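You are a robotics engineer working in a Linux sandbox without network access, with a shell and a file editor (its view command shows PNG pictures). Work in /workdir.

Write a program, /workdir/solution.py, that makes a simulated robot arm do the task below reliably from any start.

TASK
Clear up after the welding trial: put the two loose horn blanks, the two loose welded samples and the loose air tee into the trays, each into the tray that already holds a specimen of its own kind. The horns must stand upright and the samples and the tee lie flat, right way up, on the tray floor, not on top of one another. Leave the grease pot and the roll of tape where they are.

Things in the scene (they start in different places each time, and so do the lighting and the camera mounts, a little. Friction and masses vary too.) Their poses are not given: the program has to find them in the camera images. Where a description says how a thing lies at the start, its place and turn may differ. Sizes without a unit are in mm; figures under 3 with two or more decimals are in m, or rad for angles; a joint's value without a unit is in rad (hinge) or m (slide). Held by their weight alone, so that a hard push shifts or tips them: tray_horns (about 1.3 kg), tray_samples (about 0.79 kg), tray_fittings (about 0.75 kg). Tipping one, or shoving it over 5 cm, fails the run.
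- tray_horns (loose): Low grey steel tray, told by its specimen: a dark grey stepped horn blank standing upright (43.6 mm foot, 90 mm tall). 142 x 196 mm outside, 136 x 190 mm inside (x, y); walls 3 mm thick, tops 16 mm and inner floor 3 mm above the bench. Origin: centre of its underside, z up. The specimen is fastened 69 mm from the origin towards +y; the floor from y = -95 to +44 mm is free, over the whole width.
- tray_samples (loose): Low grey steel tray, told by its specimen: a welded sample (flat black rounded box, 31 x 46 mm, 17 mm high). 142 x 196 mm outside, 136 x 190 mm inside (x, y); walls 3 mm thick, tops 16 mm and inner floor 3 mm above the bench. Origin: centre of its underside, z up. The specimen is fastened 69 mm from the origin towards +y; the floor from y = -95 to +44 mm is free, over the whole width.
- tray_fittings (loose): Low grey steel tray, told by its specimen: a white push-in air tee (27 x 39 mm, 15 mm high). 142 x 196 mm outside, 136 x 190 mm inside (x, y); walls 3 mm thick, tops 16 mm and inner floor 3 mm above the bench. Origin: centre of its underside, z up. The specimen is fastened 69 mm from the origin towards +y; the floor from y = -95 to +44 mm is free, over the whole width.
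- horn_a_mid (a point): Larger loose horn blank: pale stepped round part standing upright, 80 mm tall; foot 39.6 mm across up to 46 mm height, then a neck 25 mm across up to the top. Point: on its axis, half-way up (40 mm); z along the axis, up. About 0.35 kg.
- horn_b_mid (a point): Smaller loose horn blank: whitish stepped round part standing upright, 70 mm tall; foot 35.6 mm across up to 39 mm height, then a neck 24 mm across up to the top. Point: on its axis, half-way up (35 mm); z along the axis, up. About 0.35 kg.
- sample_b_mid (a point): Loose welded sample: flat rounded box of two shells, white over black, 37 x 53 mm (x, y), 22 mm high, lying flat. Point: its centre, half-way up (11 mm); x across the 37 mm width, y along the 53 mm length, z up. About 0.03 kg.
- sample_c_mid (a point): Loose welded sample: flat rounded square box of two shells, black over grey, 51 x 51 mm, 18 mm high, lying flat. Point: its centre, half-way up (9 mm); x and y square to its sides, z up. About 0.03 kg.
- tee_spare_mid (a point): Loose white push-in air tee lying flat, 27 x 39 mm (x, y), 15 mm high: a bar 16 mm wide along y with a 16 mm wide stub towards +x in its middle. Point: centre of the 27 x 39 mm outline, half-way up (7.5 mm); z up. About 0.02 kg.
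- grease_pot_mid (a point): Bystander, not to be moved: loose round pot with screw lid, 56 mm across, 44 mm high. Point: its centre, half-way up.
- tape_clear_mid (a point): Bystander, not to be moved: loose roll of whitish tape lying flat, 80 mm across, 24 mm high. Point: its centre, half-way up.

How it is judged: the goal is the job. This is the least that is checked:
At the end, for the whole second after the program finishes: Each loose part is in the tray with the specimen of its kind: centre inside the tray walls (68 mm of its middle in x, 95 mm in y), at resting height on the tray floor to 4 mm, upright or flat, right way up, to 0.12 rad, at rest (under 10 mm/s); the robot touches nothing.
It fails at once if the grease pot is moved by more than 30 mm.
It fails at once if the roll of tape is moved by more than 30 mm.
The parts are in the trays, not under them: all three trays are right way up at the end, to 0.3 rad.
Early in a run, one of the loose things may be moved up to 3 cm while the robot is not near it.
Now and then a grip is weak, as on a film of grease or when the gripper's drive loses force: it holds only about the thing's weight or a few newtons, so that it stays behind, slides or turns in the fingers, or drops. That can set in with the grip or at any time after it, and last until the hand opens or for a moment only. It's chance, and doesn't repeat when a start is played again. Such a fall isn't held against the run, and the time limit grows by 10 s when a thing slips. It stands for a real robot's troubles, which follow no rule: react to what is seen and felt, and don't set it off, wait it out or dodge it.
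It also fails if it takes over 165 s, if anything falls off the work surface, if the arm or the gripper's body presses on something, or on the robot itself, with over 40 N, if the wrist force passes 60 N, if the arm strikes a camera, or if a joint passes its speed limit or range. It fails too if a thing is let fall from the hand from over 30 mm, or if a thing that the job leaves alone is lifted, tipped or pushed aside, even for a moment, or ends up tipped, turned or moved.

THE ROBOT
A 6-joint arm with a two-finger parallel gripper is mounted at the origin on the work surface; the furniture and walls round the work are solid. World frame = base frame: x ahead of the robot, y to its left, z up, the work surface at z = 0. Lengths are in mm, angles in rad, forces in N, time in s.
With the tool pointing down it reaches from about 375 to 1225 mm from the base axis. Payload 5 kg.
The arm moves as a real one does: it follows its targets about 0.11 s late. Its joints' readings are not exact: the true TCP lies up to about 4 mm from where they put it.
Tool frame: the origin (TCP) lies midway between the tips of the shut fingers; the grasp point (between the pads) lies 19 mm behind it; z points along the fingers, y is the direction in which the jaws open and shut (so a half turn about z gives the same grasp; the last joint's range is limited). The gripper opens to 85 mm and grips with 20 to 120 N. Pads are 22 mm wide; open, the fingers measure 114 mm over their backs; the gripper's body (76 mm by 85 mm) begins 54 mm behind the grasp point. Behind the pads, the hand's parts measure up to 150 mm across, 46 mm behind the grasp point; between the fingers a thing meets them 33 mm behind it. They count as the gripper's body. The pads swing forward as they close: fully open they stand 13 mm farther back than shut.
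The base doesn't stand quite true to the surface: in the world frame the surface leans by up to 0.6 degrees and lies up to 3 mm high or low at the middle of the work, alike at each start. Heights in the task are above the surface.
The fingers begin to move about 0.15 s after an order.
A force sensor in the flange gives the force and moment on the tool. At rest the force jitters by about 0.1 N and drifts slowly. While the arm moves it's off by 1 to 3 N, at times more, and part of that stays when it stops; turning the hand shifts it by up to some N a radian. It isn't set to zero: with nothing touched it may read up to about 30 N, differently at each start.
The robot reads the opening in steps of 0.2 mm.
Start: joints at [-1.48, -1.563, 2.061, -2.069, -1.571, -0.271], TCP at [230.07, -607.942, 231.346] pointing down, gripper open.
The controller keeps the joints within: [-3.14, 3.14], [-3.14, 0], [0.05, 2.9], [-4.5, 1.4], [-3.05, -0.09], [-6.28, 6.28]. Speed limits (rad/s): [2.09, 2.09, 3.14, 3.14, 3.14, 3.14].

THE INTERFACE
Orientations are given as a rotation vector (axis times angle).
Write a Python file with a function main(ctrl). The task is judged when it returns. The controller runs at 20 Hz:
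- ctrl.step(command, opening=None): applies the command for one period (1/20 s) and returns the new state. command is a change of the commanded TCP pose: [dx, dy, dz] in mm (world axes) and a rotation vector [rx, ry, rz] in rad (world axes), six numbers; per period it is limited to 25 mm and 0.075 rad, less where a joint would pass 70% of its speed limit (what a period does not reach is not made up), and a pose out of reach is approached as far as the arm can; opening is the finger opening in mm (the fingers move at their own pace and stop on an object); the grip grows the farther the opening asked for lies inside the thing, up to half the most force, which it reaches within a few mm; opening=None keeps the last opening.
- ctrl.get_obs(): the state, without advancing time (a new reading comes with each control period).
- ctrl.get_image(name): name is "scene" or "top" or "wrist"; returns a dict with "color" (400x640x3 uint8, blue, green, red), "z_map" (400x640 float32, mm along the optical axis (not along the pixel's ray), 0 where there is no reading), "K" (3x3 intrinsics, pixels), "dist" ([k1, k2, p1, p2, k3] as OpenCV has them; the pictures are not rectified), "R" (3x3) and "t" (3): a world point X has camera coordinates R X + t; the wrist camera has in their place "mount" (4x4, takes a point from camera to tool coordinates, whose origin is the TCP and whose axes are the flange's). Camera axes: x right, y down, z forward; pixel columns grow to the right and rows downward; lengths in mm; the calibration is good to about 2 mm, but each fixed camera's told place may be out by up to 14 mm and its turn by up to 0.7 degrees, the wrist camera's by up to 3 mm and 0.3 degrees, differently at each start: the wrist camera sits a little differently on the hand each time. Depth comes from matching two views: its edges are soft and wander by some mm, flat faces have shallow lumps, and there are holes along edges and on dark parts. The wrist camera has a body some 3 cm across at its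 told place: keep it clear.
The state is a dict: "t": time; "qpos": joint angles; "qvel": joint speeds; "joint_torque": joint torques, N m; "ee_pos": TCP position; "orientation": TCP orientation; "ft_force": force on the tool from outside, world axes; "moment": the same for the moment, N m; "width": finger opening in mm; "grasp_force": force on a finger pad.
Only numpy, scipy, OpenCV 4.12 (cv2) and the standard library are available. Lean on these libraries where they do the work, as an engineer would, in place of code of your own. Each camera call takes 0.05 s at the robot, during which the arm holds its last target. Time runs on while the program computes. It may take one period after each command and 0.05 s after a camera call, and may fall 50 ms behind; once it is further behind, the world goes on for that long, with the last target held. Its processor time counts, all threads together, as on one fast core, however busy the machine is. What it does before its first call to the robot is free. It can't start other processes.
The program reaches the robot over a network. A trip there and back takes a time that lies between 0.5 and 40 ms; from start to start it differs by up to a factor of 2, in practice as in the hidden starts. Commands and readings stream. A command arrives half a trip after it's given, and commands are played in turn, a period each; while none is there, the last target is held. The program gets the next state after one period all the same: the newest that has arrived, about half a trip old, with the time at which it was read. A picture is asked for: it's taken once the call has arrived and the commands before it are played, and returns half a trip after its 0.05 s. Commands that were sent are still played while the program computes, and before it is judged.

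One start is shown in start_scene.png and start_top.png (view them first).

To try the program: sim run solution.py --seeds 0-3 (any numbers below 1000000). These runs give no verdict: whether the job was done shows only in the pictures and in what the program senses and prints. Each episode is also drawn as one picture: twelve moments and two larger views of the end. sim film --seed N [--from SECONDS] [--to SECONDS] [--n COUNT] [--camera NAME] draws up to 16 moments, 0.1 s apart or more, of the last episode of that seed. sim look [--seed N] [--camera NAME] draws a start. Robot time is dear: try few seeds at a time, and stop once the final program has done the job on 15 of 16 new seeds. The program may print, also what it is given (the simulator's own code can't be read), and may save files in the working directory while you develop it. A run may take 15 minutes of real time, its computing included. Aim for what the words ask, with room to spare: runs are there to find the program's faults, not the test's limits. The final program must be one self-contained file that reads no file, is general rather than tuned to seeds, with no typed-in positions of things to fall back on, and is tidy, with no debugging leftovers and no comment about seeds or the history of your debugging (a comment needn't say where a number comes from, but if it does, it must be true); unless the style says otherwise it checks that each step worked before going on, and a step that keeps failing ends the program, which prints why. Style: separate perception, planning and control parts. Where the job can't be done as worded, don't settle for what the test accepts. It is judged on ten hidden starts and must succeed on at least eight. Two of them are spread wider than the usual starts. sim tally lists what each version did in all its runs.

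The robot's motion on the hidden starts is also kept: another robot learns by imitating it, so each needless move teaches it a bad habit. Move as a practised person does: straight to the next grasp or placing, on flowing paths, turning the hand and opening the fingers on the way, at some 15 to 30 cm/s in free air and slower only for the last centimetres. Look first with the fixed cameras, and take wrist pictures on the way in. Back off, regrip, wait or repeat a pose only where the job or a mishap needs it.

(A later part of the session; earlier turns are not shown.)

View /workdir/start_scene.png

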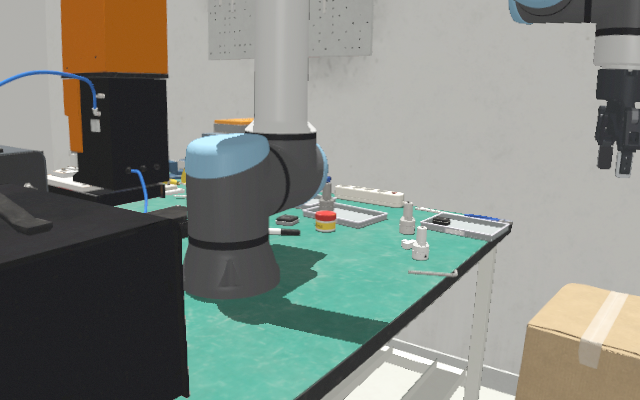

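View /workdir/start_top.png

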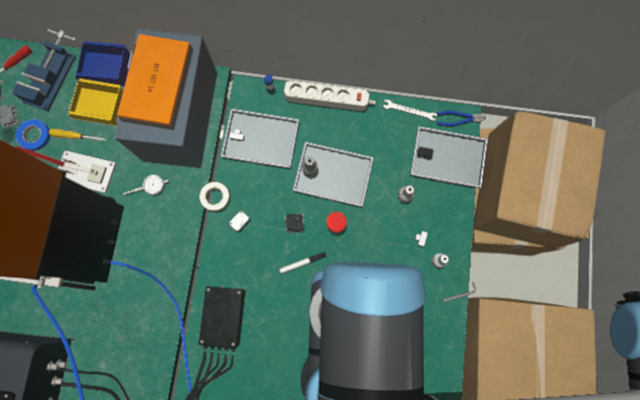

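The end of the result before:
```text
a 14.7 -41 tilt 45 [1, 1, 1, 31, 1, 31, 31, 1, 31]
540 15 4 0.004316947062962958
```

```bash
cd /workdir; sed -n '/^# Planning$/,/^# Control$/p' solution.py
```

```bash
cd /workdir; sed -n '/^# Control$/,$p' solution.py; awk 'length>110{print FNR": "$0}' solution.py; python3 - <<'E'
import ast,re
s=open('/workdir/solution.py').read();t=ast.parse(s)
names=set()
for n in ast.walk(t):
    if isinstance(n,(ast.FunctionDef,ast.ClassDef)):names.add(n.name)
    if isinstance(n,ast.Name) and isinstance(n.ctx,ast.Store):names.add(n.id)
    if isinstance(n,ast.Attribute) and isinstance(n.ctx,ast.Store):names.add(n.attr)
print('unused',[n for n in names if len(re.findall(r'\b'+n+r'\b',s))<2])
E
```

```text
# Planning
# ======================================================================================

TIP_HEIGHT = 5.0        # finger tips above the underside of a flat part
RELEASE_GAP = 1.5       # a part is let go this far above the tray floor
HEADROOM = 22.0         # above everything on the way
SURE_MARGIN, UNSURE_MARGIN = 14.0, 45.0     # beside things on the way
FRESH = 5.0             # seconds for which a wrist measurement counts as sure
HOME_SLOTS = {"horns": ((30, -40), (-30, -40)), "samples": ((31, -25), (-31, -25)),
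              "fittings": ((0, -25),)}


@dataclass
class Grasp:
    position: np.ndarray    # of the TCP, in the part's frame
    rotation: np.ndarray    # of the tool, in the part's frame
    width: float            # of the part between the pads
    opening: float = 0.0    # for going in

    @property
    def is_square_on(self):
        """Whether the hand is square to a horn's axis; it can then only lay the horn down again."""
        return abs(self.rotation[2, 2]) < 0.1

    def pose(self, position, rotation, near_yaw):
        """The hand's pose for the part at that pose, with its yaw unwrapped to near `near_yaw`."""
        pose = hand_pose(position + rotation @ self.position, rotation @ self.rotation)
        pose[3] = near_yaw + wrap(pose[3] - near_yaw)
        return pose


def rectangle(x0, x1, y0, y1, z, spacing):
    xs = np.linspace(x0, x1, int(np.ceil((x1 - x0) / spacing)) + 1)
    ys = np.linspace(y0, y1, int(np.ceil((y1 - y0) / spacing)) + 1)
    return np.array([(x, y, z) for x in xs for y in (y0, y1)]
                    + [(x, y, z) for x in (x0, x1) for y in ys[1:-1]])


def circle(radius, z, count):
    angles = np.linspace(0, 2 * np.pi, count, endpoint=False)
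    return np.c_[radius * np.cos(angles), radius * np.sin(angles), np.full(count, z)]


def hand_points(opening, swept=False):
    """Points on the hand in the tool frame; `swept` also covers every smaller opening."""
    tip, inner = -pad_retreat(opening), opening / 2
    outer, pad = inner + FINGER_THICKNESS, PAD_HALF_WIDTH
    if swept:
        fingers = [rectangle(-pad, pad, -outer, outer, 0, 14)]
    else:
        fingers = [rectangle(-pad, pad, y0, y1, z, 7.5) for y0, y1 in ((inner, outer), (-outer, -inner))
                   for z in (tip, tip - 18)]
    return np.vstack(fingers + [
        rectangle(-14, 14, -outer - 6, outer + 6, tip - PAD_LENGTH, 18),
        rectangle(-15, 15, -outer - 18, outer + 18, tip - 48, 18),      # finger links
        rectangle(-20, 20, -68, 68, -76, 22),
        rectangle(-38, 38, -43, 43, -73, 20),                           # body
        rectangle(62, 106, -42, 6, -124, 24),                           # camera
        circle(45, -130, 8), circle(50, -200, 8), circle(62, -280, 8)])


def load_points(kind, grasp):
    """Points on a held part, in the tool frame."""
    x, y, height = kind.size
    if kind.shape == "horn":
        points = np.vstack([circle(x / 2, 0, 16), circle(x / 2, kind.foot, 8),
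                            circle(kind.neck / 2, height, 6)])
    else:
        points = rectangle(-x / 2, x / 2, -y / 2, y / 2, 0, 7.5)
    return (points - grasp.position) @ grasp.rotation


def placed(points, poses):
    """Tool-frame points in the world, for one pose or for each of several."""
    world = points @ np.swapaxes(hand_rotation(poses), -1, -2) + poses[..., None, :3]
    return world.astype(np.float32)


def obstacles(scene, time, without):
    """(solid, margin) for everything on the bench; what may have moved gets a wide margin."""
    found = [(solid, 25.0) for solid in scene.clutter]
    for tray in scene.trays.values():
        found += [(solid, SURE_MARGIN if time - tray.seen < FRESH else UNSURE_MARGIN)
                  for solid in tray.solids()]
    for thing in scene.things:
        if thing in without or (thing.lost and not thing.kind.tray):
            continue
        sure = not thing.lost and (time - thing.seen < FRESH or (thing.kind.tray and scene.stowed(thing)))
        found += [(solid, SURE_MARGIN if sure else UNSURE_MARGIN) for solid in thing.solids()]
    return found


def solids_near(scene, xy, without):
    return [solid for solid, _ in obstacles(scene, 0, without)
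            if solid.distance(xy) < 110 + 2 * max(solid.top - TRAY_RIM, 0)]


def clearance(points, pose, solids):
    world = placed(points, pose)
    return min((np.maximum(solid.distance(world), world[:, 2] - solid.top).min() for solid in solids),
               default=100.0)


def strain(pose):
    """Zero if the arm holds the pose with room in its joints and its wrist clear of the base."""
    axis = hand_rotation(pose)[:, 2]
    wrist = pose[:3] - WRIST_TO_TCP * axis
    radius = np.hypot(wrist[0], wrist[1])
    pan = np.arctan2(wrist[1], wrist[0]) - np.arcsin(min(WRIST_OFFSET / radius, 1))
    wrist, axis = wrist @ turn("z", pan), axis @ turn("z", pan)
    lean = np.arctan2(axis[0], -axis[2])
    out = wrist[0] - WRIST_LINK * np.cos(lean)
    up = wrist[2] - WRIST_LINK * np.sin(lean) - SHOULDER_HEIGHT
    elbow = np.arccos(np.clip((out ** 2 + up ** 2 - UPPER_ARM ** 2 - FOREARM ** 2)
                              / (2 * UPPER_ARM * FOREARM), -1, 1))
    shoulder = -np.arctan2(up, out) - np.arctan2(FOREARM * np.sin(elbow), UPPER_ARM + FOREARM * np.cos(elbow))
    bend = -np.pi / 2 - lean - shoulder - elbow
    excess = [(200 - out) / 100, (radius - 800) / 100, elbow - 2.8, -3.9 - bend, abs(axis[1]) - 0.88]
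    return np.maximum(excess, 0).sum()


def posture_cost(pose, from_yaw):
    """Turning costs; so do a camera turned towards the base and a strained arm."""
    off_radial = abs(pose[3] - np.arctan2(pose[1], pose[0]))
    return 8 * abs(pose[3] - from_yaw) + 10 * max(off_radial - 1.2, 0) + 600 * strain(pose)


def roomiest(options, solids):
    """Of (cost, points, pose, choice) options, the cheapest once lack of room is counted in."""
    best, best_cost = None, 400.0       # anything dearer strains the arm too much
    for cost, points, pose, choice in sorted(options, key=lambda option: option[0]):
        if cost >= best_cost:
            break
        room = clearance(points, pose, solids)
        cost += 0.8 * max(9 - room, 0) ** 2
        if room > 0.5 and cost < best_cost:
            best, best_cost = (choice, pose), cost
    return best


def candidate_grasps(part, hand_yaw):
    """(extra cost, grasp) for the ways in which the part can be taken as it lies."""
    kind = part.kind
    if kind.shape != "horn":
        for quarter in range(4):
            across_y = quarter % 2 == 0
            width = kind.size[1] if across_y else kind.size[0]
            x = -4.0 if kind.shape == "tee" and across_y else 0.0
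            yield 0, Grasp(np.array([x, 0, TIP_HEIGHT - pad_retreat(width)]),
                           turn("z", quarter * np.pi / 2) @ FINGERS_DOWN, width)
    elif part.tilt == 0:
        for yaw in hand_yaw + np.radians(np.arange(-90, 91, 15)):
            yield 0, Grasp(np.array([0, 0, kind.foot + 4]), turn("z", yaw) @ FINGERS_DOWN, kind.neck)
    else:
        # A leaning horn is taken by the neck, along its axis.  A lying one is taken with the hand
        # slanted, so that turning about the jaws stands it up: by the foot if possible, with the
        # pads' lowest corner `bite` past the axis, or only just past it beside something low.
        # Where a slanted hand has no room, it is taken from above, to be laid down better.
        heading = turn("z", np.arctan2(part.rotation[1, 2], part.rotation[0, 2]))
        holds = [(4 * (12 - bite), bite, 0.72 * kind.foot + bite / 3, kind.size[0]) for bite in (12, 7, 3.5)]
        holds.append((60, 9, kind.foot + 20, kind.neck))
        for flip in (FINGERS_DOWN, turn("z", np.pi) @ FINGERS_DOWN):
            if part.tilt < 0.7:
                yield 0, Grasp(np.array([0, 0, kind.foot + 6]), heading @ flip, kind.neck)
                continue
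            for slant, (cost, bite, along, width) in itertools.product(np.radians([45, 55, 65]), holds):
                lean = heading @ turn("y", -slant)
                position = heading @ [bite, 0, along] - lean @ [PAD_HALF_WIDTH, 0, pad_retreat(width)]
                yield cost + 40 * slant, Grasp(position, lean @ flip, width)
            for bite in (12, 7, 3.5):
                position = heading @ [bite + pad_retreat(kind.size[0]), 0, 0.72 * kind.foot]
                yield 200 - 4 * bite, Grasp(position, heading @ turn("y", -np.pi / 2) @ flip, kind.size[0])


def choose_grasp(scene, part, hand_yaw, ignored=None):
    """A grasp and the hand's pose for it, or None if the hand has no room."""
    options, hands = [], {}
    for extra, grasp in candidate_grasps(part, hand_yaw):
        pose = grasp.pose(part.position, part.rotation, np.arctan2(part.position[1], part.position[0]))
        cost = extra + posture_cost(pose, hand_yaw) + 30 * abs(pose[5])
        if part.kind.shape == "box":
            cost += 5 * abs(wrap(pose[3] - scene.trays[part.kind.tray].yaw))
        for spare, narrow_cost in ((26, 0), (18, 8), (11, 25), (7, 45)):
            opening = min(grasp.width + spare, MAX_OPENING)
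            if opening not in hands:
                hands[opening] = hand_points(opening)
            options.append((cost + narrow_cost, hands[opening], pose,
                            Grasp(grasp.position, grasp.rotation, grasp.width, opening)))
    best = roomiest(options, solids_near(scene, part.middle[:2], (part, ignored)))
    if best:
        grasp, pose = best
        lowest = placed(hand_points(grasp.width), pose)[:, 2].min()
        shortfall = max(scene.floor_at(pose[:2]) + TIP_HEIGHT - lowest, 0)
        pose[2] += shortfall
        grasp.position = grasp.position + part.rotation[2] * shortfall
    return best


def in_the_way(scene, part, hand_yaw):
    """Another part that must be moved before this one can be grasped, if there is one."""
    def rank(thing, ignored=None):
        choice = choose_grasp(scene, thing, hand_yaw, ignored)
        return 0 if choice is None else 1 if choice[0].is_square_on else 2

    as_it_lies = rank(part)
    if as_it_lies < 2:
        for other in scene.parts:
            near = other is not part and np.linalg.norm((other.middle - part.middle)[:2]) < 80
            if near and rank(part, other) > as_it_lies and rank(other) == 2:
                return other
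    return None


def release_opening(kind, grasp):
    return grasp.width + (28 if kind.shape == "horn" else 14)


def choose_place(scene, part, grasp, hand_yaw, planned=None):
    """The part's (position, rotation) in its tray and the hand's pose for it, or None."""
    kind, tray = part.kind, scene.trays[part.kind.tray]
    points = np.vstack([hand_points(release_opening(kind, grasp)), load_points(kind, grasp)])
    homes = np.array(HOME_SLOTS[tray.name], float)
    slots = np.vstack([homes, list(itertools.product((-40, -20, 0, 20, 40), (-66, -46, -25, -4, 16)))])
    slot_costs = np.r_[3.0 * np.arange(len(homes)),
                       15 + 0.1 * np.linalg.norm(slots[len(homes):, None] - homes, axis=2).min(axis=1)]
    for other in scene.parts:
        if other is not part and not scene.stowed(other) and tray.wall_distance(other.middle) < 20:
            gaps = np.array([np.linalg.norm(tray.point(*slot) - other.middle[:2]) for slot in slots])
            slot_costs += np.maximum(110 - gaps, 0)
    base = np.array([0, 0, TRAY_FLOOR])     # of the part, from its slot
    if grasp.is_square_on:                  # lay the horn down with its neck away from the specimen
        heading = np.arctan2(part.rotation[1, 2], part.rotation[0, 2])
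        rotations = [turn("z", tray.yaw - np.pi / 2) @ turn("y", np.pi / 2) @ turn("z", -heading)]
        base = base + [0, 0, kind.size[0] / 2] - rotations[0][:, 2] * kind.size[2] / 2
    elif kind.shape == "box":
        rotations = turn("z", tray.yaw + np.arange(4) * np.pi / 2)
    else:
        grasp_yaw = hand_pose(grasp.position, grasp.rotation)[3]
        rotations = turn("z", hand_yaw - grasp_yaw + np.radians(np.arange(-180, 180, 30)))
    options = []
    for rotation in rotations:
        middle = grasp.pose(base + np.r_[tray.position, RELEASE_GAP], rotation,
                            np.arctan2(tray.position[1], tray.position[0]))
        cost = posture_cost(middle, hand_yaw)
        for slot, slot_cost in zip(slots, slot_costs):
            xy = tray.point(*slot)
            pose = middle.copy()
            pose[:2] += xy - tray.position
            change = 0 if planned is None else 0.3 * np.hypot(*(pose[:2] - planned[:2]))
            options.append((cost + slot_cost + change, points, pose, (base + np.r_[xy, 0], rotation)))
    return roomiest(options, solids_near(scene, tray.position, (part,)))


def place_below(scene, part, grasp, hand):
    """Like choose_place, for the spot under the hand; None unless the part can stand there."""
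    rotation = hand_rotation(hand) @ grasp.rotation.T
    position = hand[:3] - rotation @ grasp.position
    position[2] = scene.floor_at(position[:2])
    pose = grasp.pose(position + [0, 0, RELEASE_GAP], rotation, hand[3])
    points = np.vstack([hand_points(release_opening(part.kind, grasp)), load_points(part.kind, grasp)])
    if rotation[2, 2] < 0.995 or clearance(points, pose, solids_near(scene, position[:2], (part,))) < 6:
        return None
    return (position, turn("z", np.arctan2(rotation[1, 0], rotation[0, 0]))), pose


def safe_heights(poses, points, nearby):
    """The TCP height at which the points clear everything, for each pose."""
    world = placed(points, poses)
    below = poses[:, None, 2] - world[..., 2]
    heights = below.max(axis=1) + TRAY_RIM
    for solid, margin in nearby:
        rows = (solid.distance(poses[:, :2]) < 250) & (heights < solid.top + below.max(axis=1))
        if rows.any():
            over = solid.distance(world[rows]) < margin
            heights[rows] = np.maximum(heights[rows],
                                       np.where(over, below[rows] + solid.top, 0).max(axis=1))
    return heights + HEADROOM


def upper_hull(values):
    """The lowest concave sequence that is nowhere below `values`."""
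    corners = [0]
    while corners[-1] < len(values) - 1:
        i = corners[-1]
        slopes = (values[i + 1:] - values[i]) / np.arange(1, len(values) - i)
        corners.append(i + 1 + int(np.argmax(slopes)))
    return np.interp(np.arange(len(values)), corners, values[corners])


def plan_crossing(scene, start, goal, points, nearby, start_height, end_height, climb_cost):
    """One arc from above `start` to above `goal`, over or round what stands between.

    Returns its poses and the lowest height above the goal that is clear of everything.
    """
    span = goal[:2] - start[:2]
    length = np.linalg.norm(span)
    along = np.linspace(0, 1, 6 + int(length / 18 + 6 * np.abs(goal[3:] - start[3:]).max()))[:, None]
    sideways = np.array([-span[1], span[0]]) / max(length, 1e-6)
    inside = np.vstack([start[:2], goal[:2], *(tray.position for tray in scene.trays.values()),
                        *(part.position[:2] for part in scene.parts)])
    reach = min(MIN_REACH + 20, np.linalg.norm(start[:2]), np.linalg.norm(goal[:2]))
    best, best_cost = None, np.inf
    for bulge in (0, 30, -30, 60, -60, 95, -95, 140, -140):
        if abs(bulge) > 0.45 * length:
            break
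        poses = start + along * (goal - start)
        poses[:, :2] += 4 * along * (1 - along) * bulge * sideways
        xy = poses[:, :2]
        cost = (np.linalg.norm(np.diff(xy, axis=0), axis=1).sum()
                + 20 * max(reach - np.linalg.norm(xy, axis=1).min(), 0)
                + 10 * max((inside.min(axis=0) - xy).max(), (xy - inside.max(axis=0)).max(), 0))
        if cost >= best_cost:
            continue
        heights = safe_heights(poses, points, nearby)
        lowest = heights[-1]
        heights[0], heights[-1] = max(heights[0], start[2], start_height), max(lowest, end_height)
        poses[:, 2] = upper_hull(heights)
        cost += climb_cost * (poses[:, 2].max() - max(heights[0], heights[-1]))
        if cost < best_cost:
            best, best_cost = (poses, lowest), cost
    return best


def next_part(scene, parts, hand_xy):
    """The first part of the shortest round in which no horn crowds a flat part's grasp."""
    def cost(order):
        total, at = 0.0, hand_xy
        for k, part in enumerate(order):
            total += np.hypot(*(part.position[:2] - at))
            if part.kind.shape != "horn":
                total += 300 * sum(later.kind.shape == "horn" and gaps[part, later] < 125
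                                   for later in order[k + 1:])
            at = scene.trays[part.kind.tray].position
        return total

    gaps = {(a, b): np.hypot(*(a.position - b.position)[:2]) for a in parts for b in parts}
    return min(itertools.permutations(parts), key=cost)[0]


# ======================================================================================
# Control
```

```text
# Control
# ======================================================================================

CRUISE, HEAVY_CRUISE = 260.0, 215.0                             # mm/s
CLIMB, APPROACH = 170.0, 140.0                                  # mm/s
GRASP_SPEED, PLACE_SPEED, FEEL_SPEED = 80.0, 60.0, 20.0         # mm/s, at the end of a descent
TURN_RATE, TILT_RATE = 1.1, 0.7                                 # rad/s
BUMP_FORCE = 12.0                                               # N at the wrist
FIRM_GRIP, NO_GRIP = 12.0, 2.0                                  # N on a pad
SLACK_SHARE = 0.55                                              # of the best force so far


class Mishap(Exception):
    """A step went wrong in a way that another try may mend."""


class Bump(Mishap):
    """The hand, or what it holds, met something."""


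class Slack(Mishap):
    """The grip lost its force, but the part is still between the fingers."""


class Slip(Mishap):
    """The part is no longer between the fingers."""


class Arm:
    """Moves the hand in world coordinates.

    A lead point runs along the waypoints and the command is its moving average, so corners
    are rounded and the waypoints can be replaced at any time without a jolt.
    """
    WEIGHTS = np.hanning(11)[1:-1] / np.hanning(11).sum()
    LAG = 0.3           # s by which the hand trails the lead point

    def __init__(self, ctrl):
        self.ctrl = ctrl
        self.state = ctrl.get_obs()
        self.opening = MAX_OPENING
        self.holding, self.best_grip = False, 0.0
        self.free_force = np.array(self.state["ft_force"])
        self.ahead = deque()
        self._rest_at(self.measured_pose(0.0))

    @property
    def time(self):
        return self.state["t"]

    @property
    def position(self):
        return self.state["ee_pos"]

    @property
    def lead(self):
        return self.trail[-1]

    def measured_pose(self, near_yaw):
        pose = hand_pose(self.position, Rotation.from_rotvec(self.state["orientation"]).as_matrix())
        pose[3] = near_yaw + wrap(pose[3] - near_yaw)
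        return pose

    def follow(self, legs):
        """Replace the path ahead by (pose, speed) legs."""
        poses = np.array([self.lead] + [pose for pose, _ in legs])
        steps = np.diff(poses, axis=0)
        durations = np.max([np.linalg.norm(steps[:, :3], axis=1) / [speed for _, speed in legs],
                            np.abs(steps[:, 3]) / TURN_RATE,
                            np.linalg.norm(steps[:, 4:], axis=1) / TILT_RATE], axis=0)
        times = np.r_[0, np.cumsum(durations + 1e-9)]
        ticks = np.arange(PERIOD, times[-1] + PERIOD, PERIOD)
        self.ahead = deque(np.column_stack([np.interp(ticks, times, column) for column in poses.T]))

    def arrived(self, within):
        """Whether the command is that close to the end of the path."""
        error = np.abs(self.command - self.lead)
        return not self.ahead and error[:3].max() <= within and error[3:].max() <= within / 100

    def tick(self):
        """One control period; stops and raises a Mishap on a collision or when the grip fails."""
        self.trail.append(self.ahead.popleft() if self.ahead else self.lead)
        command = self.WEIGHTS @ np.array(self.trail)
        self.stride = command - self.command
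        self._send(command)
        self._watch_force()
        if self.holding:
            self._watch_grip()

    def run_until(self, done, timeout=None):
        """Follow the path until `done`; gives up after the timeout or, without one, at the path's end."""
        started = self.time
        while not done():
            if self.arrived(0.01) if timeout is None else self.time > started + timeout:
                return False
            self.tick()
        return True

    def settle(self):
        self.run_until(lambda: self.arrived(0.01))
        self.run_until(lambda: np.abs(self.state["qvel"]).max() < 0.02, timeout=0.5)
        self._resync()

    def brake(self):
        """Stop more sharply than the moving average would."""
        self.ahead.clear()
        for share in (0.7, 0.4, 0.15):
            self._send(self.command + share * self.stride)
        self._rest_at(self.command)

    def picture(self):
        """A wrist picture, with the tool's position and rotation when it was taken."""
        before = self.ctrl.get_obs()
        image = self.ctrl.get_image("wrist")
        after = self.state = self.ctrl.get_obs()
        share = np.clip(1 - EXPOSURE / max(after["t"] - before["t"], 1e-6), 0, 1)
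        first, last = (Rotation.from_rotvec(state["orientation"]) for state in (before, after))
        rotation = Rotation.from_rotvec(share * (last * first.inv()).as_rotvec()) * first
        position = before["ee_pos"] + share * (after["ee_pos"] - before["ee_pos"])
        return image, position, rotation.as_matrix()

    def grip(self, width, squeeze):
        """Close gently on a part of that width; returns whether it is firmly held.

        The pads swing forward as they bite, so the hand gives way by a millimetre meanwhile.
        """
        self.follow([(self.lead + [0, 0, 1, 0, 0, 0], 10.0)])
        for extra, timeout in ((0.0, 0.2 + (self.state["width"] - width) / 120), (1.0, 0.25), (2.5, 0.25)):
            self.opening = width - squeeze - extra
            if self.run_until(lambda: self.state["grasp_force"] > FIRM_GRIP, timeout):
                self.holding, self.best_grip = abs(self.state["width"] - width) < 4, FIRM_GRIP
                break
        return self.holding

    def release(self, opening):
        """Open the fingers, and wait until they have let go."""
        self.holding, self.opening = False, opening
        free = min(self.state["width"] + 3, opening - 1)
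        if not self.run_until(lambda: self.state["width"] > free, timeout=1.5):
            raise Failure("the fingers do not open")
        self._resync()

    def _resync(self):
        """At rest, adopt the true pose if the controller could not follow some of the commands."""
        pose = self.measured_pose(self.command[3])
        error = np.abs(pose - self.command)
        if np.abs(self.state["qvel"]).max() < 0.03 and (error[:3].max() > 2 or error[3:].max() > 0.02):
            self._rest_at(pose)

    def _rest_at(self, pose):
        self.command, self.stride = pose, np.zeros(6)
        self.trail = deque([pose] * len(self.WEIGHTS), maxlen=len(self.WEIGHTS))

    def _send(self, pose):
        spin = Rotation.from_matrix(hand_rotation(pose) @ hand_rotation(self.command).T).as_rotvec()
        self.state = self.ctrl.step(np.r_[pose[:3] - self.command[:3], spin], self.opening)
        self.command = pose

    def _watch_force(self):
        contact = self.state["ft_force"] - self.free_force
        self.free_force += 0.15 * np.clip(contact, -3, 3)
        push = self.command[:3] - self.position
        if -contact @ push / max(np.linalg.norm(push), 0.5) > BUMP_FORCE:
            self._recoil()
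            raise Bump(f"the hand met something with {np.linalg.norm(contact):.0f} N")

    def _watch_grip(self):
        """The pad force fades as a part slides; the pads reach their order once it is gone."""
        force = self.state["grasp_force"]
        if force < NO_GRIP and self.state["width"] < self.opening + 0.45:
            self.brake()
            raise Slip("the part slipped out of the fingers")
        if force < SLACK_SHARE * self.best_grip:
            self.best_grip = 0.0
            self.brake()
            raise Slack("the grip went slack")
        if force > FIRM_GRIP:
            self.best_grip = max(self.best_grip, force)

    def _recoil(self):
        """Take the command back to just short of where the hand was stopped."""
        target = self.measured_pose(self.command[3])
        overshoot = self.command[:3] - target[:3]
        target[:3] -= 2 * overshoot / max(np.linalg.norm(overshoot), 1.0)
        self.ahead.clear()
        for _ in range(6):
            step = target - self.command
            self._send(self.command + step / max(np.linalg.norm(step[:3]) / 22,
                                                 np.linalg.norm(step[3:]) / 0.06, 1.0))
        self._rest_at(target)


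# ======================================================================================
# The job
# ======================================================================================

LOOK_HEIGHT = 75.0      # of the TCP above a part when it is measured for the grasp
SEARCH_HEIGHT = 175.0
SLOW_STRETCH = 14.0     # the last of a descent
SQUEEZE = {"horn": 2.8, "box": 0.7, "tee": 0.9}     # opening asked for, inside the part
MAX_TRIES = 6


def at_height(pose, height):
    return np.r_[pose[:2], height, pose[3:]]


class Job:
    def __init__(self, ctrl):
        self.ctrl = ctrl
        self.arm = Arm(ctrl)
        self.start_pose = self.arm.lead.copy()
        self.mount = calibrate_mount(ctrl.get_image("wrist"), self.arm.state["width"])
        self.scene = Scene(ctrl.get_image("top"))
        self.just_placed = None     # the part to check as the hand leaves it
        self.hang = 0.0             # how far the held part has slid down in the fingers
        self.risen_at = 0.0         # when the hand will have ended the present path's first rise

    def run(self):
        scene = self.scene
        tries = dict.fromkeys(scene.parts, 0)
        while True:
            left = [part for part in scene.parts if not scene.stowed(part)]
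            lost = [part for part in left if part.lost]
            try:
                if lost:
                    self.search(lost[0])
                elif left:
                    fewest = min(tries[part] for part in left)
                    part = next_part(scene, [p for p in left if tries[p] <= fewest + 1], self.arm.lead[:2])
                    tries[part] += 1
                    if tries[part] > MAX_TRIES:
                        raise Failure(f"{part.kind.name} is not in its tray after {MAX_TRIES} tries")
                    part = in_the_way(scene, part, self.arm.lead[3]) or part
                    self.deliver(part, self.fetch(part))
                elif self.just_placed:
                    self.withdraw()
                else:
                    break
            except Mishap as mishap:
                self.report(mishap)
            if self.arm.time > TIME_LIMIT:
                raise Failure("the time is up")
        for part in scene.parts:
            if part.inverted:
                raise Failure(f"{part.kind.name} is in its tray, but seems to have fallen upside down")

    # ---- steps -----------------------------------------------------------------------

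    def fetch(self, part):
        """Go to the part, measuring it on the way in, and grip it."""
        arm, tray = self.arm, self.scene.trays[part.kind.tray]
        if part.tilt and tray.seen == NEVER:        # a slanted hand may not see the tray later
            self.look_at(tray.position)
        grasp, pose = self.grasp_for(part, arm.lead[3])
        hover = np.r_[part.middle[:2], 0, pose[3], 0, 0]
        crossing, lowest = self.crossing(hover, self.empty_hand(MAX_OPENING), part.top + LOOK_HEIGHT)
        self.go(crossing, [] if part.tilt else [(at_height(hover, lowest), APPROACH)])
        self.leave(MAX_OPENING)
        arm.run_until(lambda: self.is_near(hover, 20))
        if self.look() > part.seen:
            part.lost = True
            raise Mishap(f"{part.kind.name} is not where it was seen")
        grasp, pose = self.grasp_for(part, pose[3])
        arm.opening = grasp.opening
        try:
            self.descend(pose, self.empty_hand(grasp.opening), GRASP_SPEED)
            arm.run_until(lambda: arm.arrived(2.5))
            if arm.grip(grasp.width, SQUEEZE[part.kind.shape]):
                return grasp
            raise Mishap(f"the grip on {part.kind.name} did not take hold")
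        except Mishap:
            arm.release(grasp.opening)
            raise

    def deliver(self, part, grasp):
        """Take the held part to its tray, or as far as the grip lasts, and let it go."""
        self.hang = 0.0
        try:
            place = self.carry_with_care(part, grasp)
        except Slip:
            part.position, part.rotation = np.r_[self.arm.position[:2], 0.0], np.eye(3)
            part.lost = part.dropped = True
            self.arm.release(grasp.opening)
            raise
        part.position, part.rotation = place
        self.just_placed = part
        self.arm.release(release_opening(part.kind, grasp))

    def carry_with_care(self, part, grasp):
        """Carry.  After a bump or a slack grip, see how the part hangs; then set it down for a
        fresh grasp if the spot below is free, and otherwise go on."""
        for attempt in range(MAX_TRIES):
            try:
                if attempt:
                    self.arm.settle()
                    self.look(part, grasp)
                    below = place_below(self.scene, part, grasp, self.lead())
                    if below:
                        return self.lower(part, grasp, *below)
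                return self.carry(part, grasp)
            except (Bump, Slack) as mishap:
                self.report(mishap)
        raise Failure(f"{part.kind.name} cannot be carried to its tray")

    def carry(self, part, grasp):
        """Carry the part down to its place, measuring it and the tray on the way in."""
        arm, tray = self.arm, self.scene.trays[part.kind.tray]
        _, pose = self.place_for(part, grasp, arm.lead[3])
        crossing, _ = self.crossing(pose, self.loaded_hand(part, grasp), held=part)
        self.go(crossing, speed=HEAVY_CRUISE if part.kind.shape == "horn" else CRUISE)
        arm.run_until(lambda: self.is_near(pose, 70))
        if self.look(part, grasp) > tray.seen + FRESH and not part.tilt:
            arm.settle()
            self.look(part, grasp)
        if tray.seen == NEVER:
            raise Failure(f"the tray for {tray.name} is not where it was seen")
        return self.lower(part, grasp, *self.place_for(part, grasp, pose[3], pose))

    def lower(self, part, grasp, place, pose):
        """Lower the held part to just above its place, or until it is felt to rest there."""
        arm = self.arm
        pose = at_height(pose, pose[2] + self.hang)
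        as_grasped = self.hang < 3 and not part.tilt
        self.descend(pose, self.loaded_hand(part, grasp), PLACE_SPEED if as_grasped else FEEL_SPEED, part)
        try:
            arm.run_until(lambda: arm.arrived(1.0))
        except (Bump, Slack):
            resting = np.linalg.norm(arm.position[:2] - pose[:2]) < 4 and self.height() < pose[2] + 12
            if not resting:
                raise
        return place

    def search(self, part):
        """Look for a part where it may be, and failing that wherever the top camera suggests."""
        xy = part.position[:2]
        places = [xy, xy * (1 - 50 / np.linalg.norm(xy))]       # the second shows what the fingers hid
        if self.found_at(part, places if part.tone else self.scene.hiding_places):
            return
        self.move_empty(self.start_pose)
        if not self.found_at(part, self.scene.unexplained_places(self.ctrl.get_image("top"))[:4]):
            raise Failure(f"{part.kind.name} cannot be found")

    def found_at(self, part, places):
        for place in places:
            part.position, part.rotation = np.r_[place, 0.0], np.eye(3)
            self.look_at(place)
            if not part.lost:
                return True
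        return False

    def look_at(self, place):
        radial = np.arctan2(place[1], place[0])
        yaw = np.clip(self.arm.lead[3], radial - 1.2, radial + 1.2)
        behind = place - 20 * np.array([np.cos(yaw), np.sin(yaw)])      # keeps the fingers off it
        self.move_empty(np.r_[behind, SEARCH_HEIGHT, yaw, 0, 0])
        self.look()

    def move_empty(self, pose):
        self.go(self.crossing(pose, self.empty_hand(MAX_OPENING), pose[2])[0])
        self.leave(MAX_OPENING)
        self.arm.run_until(lambda: self.arm.arrived(5))

    def withdraw(self):
        """Lift the hand clear of the last part."""
        height = self.just_placed.top + 50
        self.go(self.crossing(self.lead(), self.empty_hand(self.arm.opening), height)[0])
        self.leave(self.arm.opening)
        self.arm.settle()

    def leave(self, opening):
        """Rise clear, checking the part just set down, and then set the fingers for the next."""
        arm, part = self.arm, self.just_placed
        if part:
            arm.run_until(lambda: self.height() > part.top + 6)
            self.just_placed = None
            if self.look() > part.seen:
                part.lost = True
                raise Mishap(f"{part.kind.name} is not seen to stand where it was put")
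        arm.run_until(lambda: arm.time > self.risen_at)
        arm.opening = opening

    def report(self, mishap):
        print(f"{self.arm.time:.1f} s: {mishap}")

    # ---- between perception, planning and control --------------------------------------

    def look(self, held=None, grasp=None):
        """Update the scene from a wrist picture while the arm moves on; returns the picture's time."""
        image, position, rotation = self.arm.picture()
        time = self.arm.time
        view, in_hand = wrist_view(image, self.mount, position, rotation, held is not None)
        if held:
            hang = hang_in_hand(held.kind, in_hand, grasp)
            if self.arm.state["grasp_force"] < NO_GRIP and (hang is None or hang > 12):
                self.arm.brake()
                raise Slip("the part is no longer held")
            if hang is not None:
                self.hang = np.clip(hang, 0, 30)
        self.arm.tick()
        self.scene.update_trays(view, time, position, rotation)
        self.arm.tick()
        self.scene.update_things(view, time, held)
        return time

    def grasp_for(self, part, hand_yaw):
        choice = choose_grasp(self.scene, part, hand_yaw)
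        if choice is None:
            raise Mishap(f"the fingers have no room beside {part.kind.name}")
        return choice

    def place_for(self, part, grasp, hand_yaw, planned=None):
        choice = choose_place(self.scene, part, grasp, hand_yaw, planned)
        if choice is None:
            raise Failure(f"there is no room for {part.kind.name} in its tray")
        return choice

    def empty_hand(self, opening):
        return hand_points(max(opening, self.arm.opening), swept=True)

    def loaded_hand(self, part, grasp):
        return np.vstack([hand_points(grasp.width), load_points(part.kind, grasp) + [0, 0, self.hang]])

    def crossing(self, goal, points, end_height=0.0, held=None):
        """Plan from the lead point; a hand that starts close to something first rises further."""
        start, start_height = self.lead(), 0.0
        if self.just_placed:
            start_height = self.just_placed.top + 28
        elif (held and self.height() < held.top
              and clearance(points, start, solids_near(self.scene, start[:2], (held,))) < 6):
            start_height = start[2] + TRAY_RIM + HEADROOM + 12
        climb_cost = 4.0 if held and held.kind.shape == "horn" else 1.5
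        return plan_crossing(self.scene, start, goal, points, obstacles(self.scene, self.arm.time, (held,)),
                             start_height, end_height, climb_cost)

    def descend(self, pose, points, last_speed, held=None):
        """Bend the path to the corrected pose and go down to it."""
        lead = self.lead()
        crossing, lowest = self.crossing(pose, points, held=held)
        if np.linalg.norm(pose[:2] - lead[:2]) < 8 and np.abs(pose[3:] - lead[3:]).max() < 0.2:
            legs = [(at_height(pose, max(min(lowest, lead[2]), pose[2])), APPROACH)]
        else:
            legs = [(waypoint, CLIMB) for waypoint in crossing]
        slow_from = min(pose[2] + SLOW_STRETCH, legs[-1][0][2])
        self.go([], legs + [(at_height(pose, slow_from), APPROACH), (pose, last_speed)])

    def go(self, crossing, then=(), speed=CRUISE):
        """Start along a crossing and further (pose, speed) legs, given in heights above the bench."""
        legs = [(pose, speed if k else CLIMB) for k, pose in enumerate(crossing)] + list(then)
        self.risen_at = self.arm.time + abs(legs[0][0][2] - self.lead()[2]) / CLIMB + Arm.LAG
        self.arm.follow([(at_height(pose, pose[2] + self.scene.bench_height(pose)), pace)
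                         for pose, pace in legs])

    def lead(self):
        return at_height(self.arm.lead, self.arm.lead[2] - self.scene.bench_height(self.arm.lead))

    def height(self):
        return self.arm.position[2] - self.scene.bench_height(self.arm.position)

    def is_near(self, pose, distance):
        """Whether the hand has all but finished crossing to above that pose."""
        return (self.arm.time > self.risen_at and np.linalg.norm(self.arm.position[:2] - pose[:2]) < distance
                and np.abs(self.arm.command[3:] - pose[3:]).max() < 0.25)


def main(ctrl):
    try:
        Job(ctrl).run()
        print("All five parts are in their trays.")
    except Failure as failure:
        print(f"Stopped: {failure}.")
unused ['main']
```

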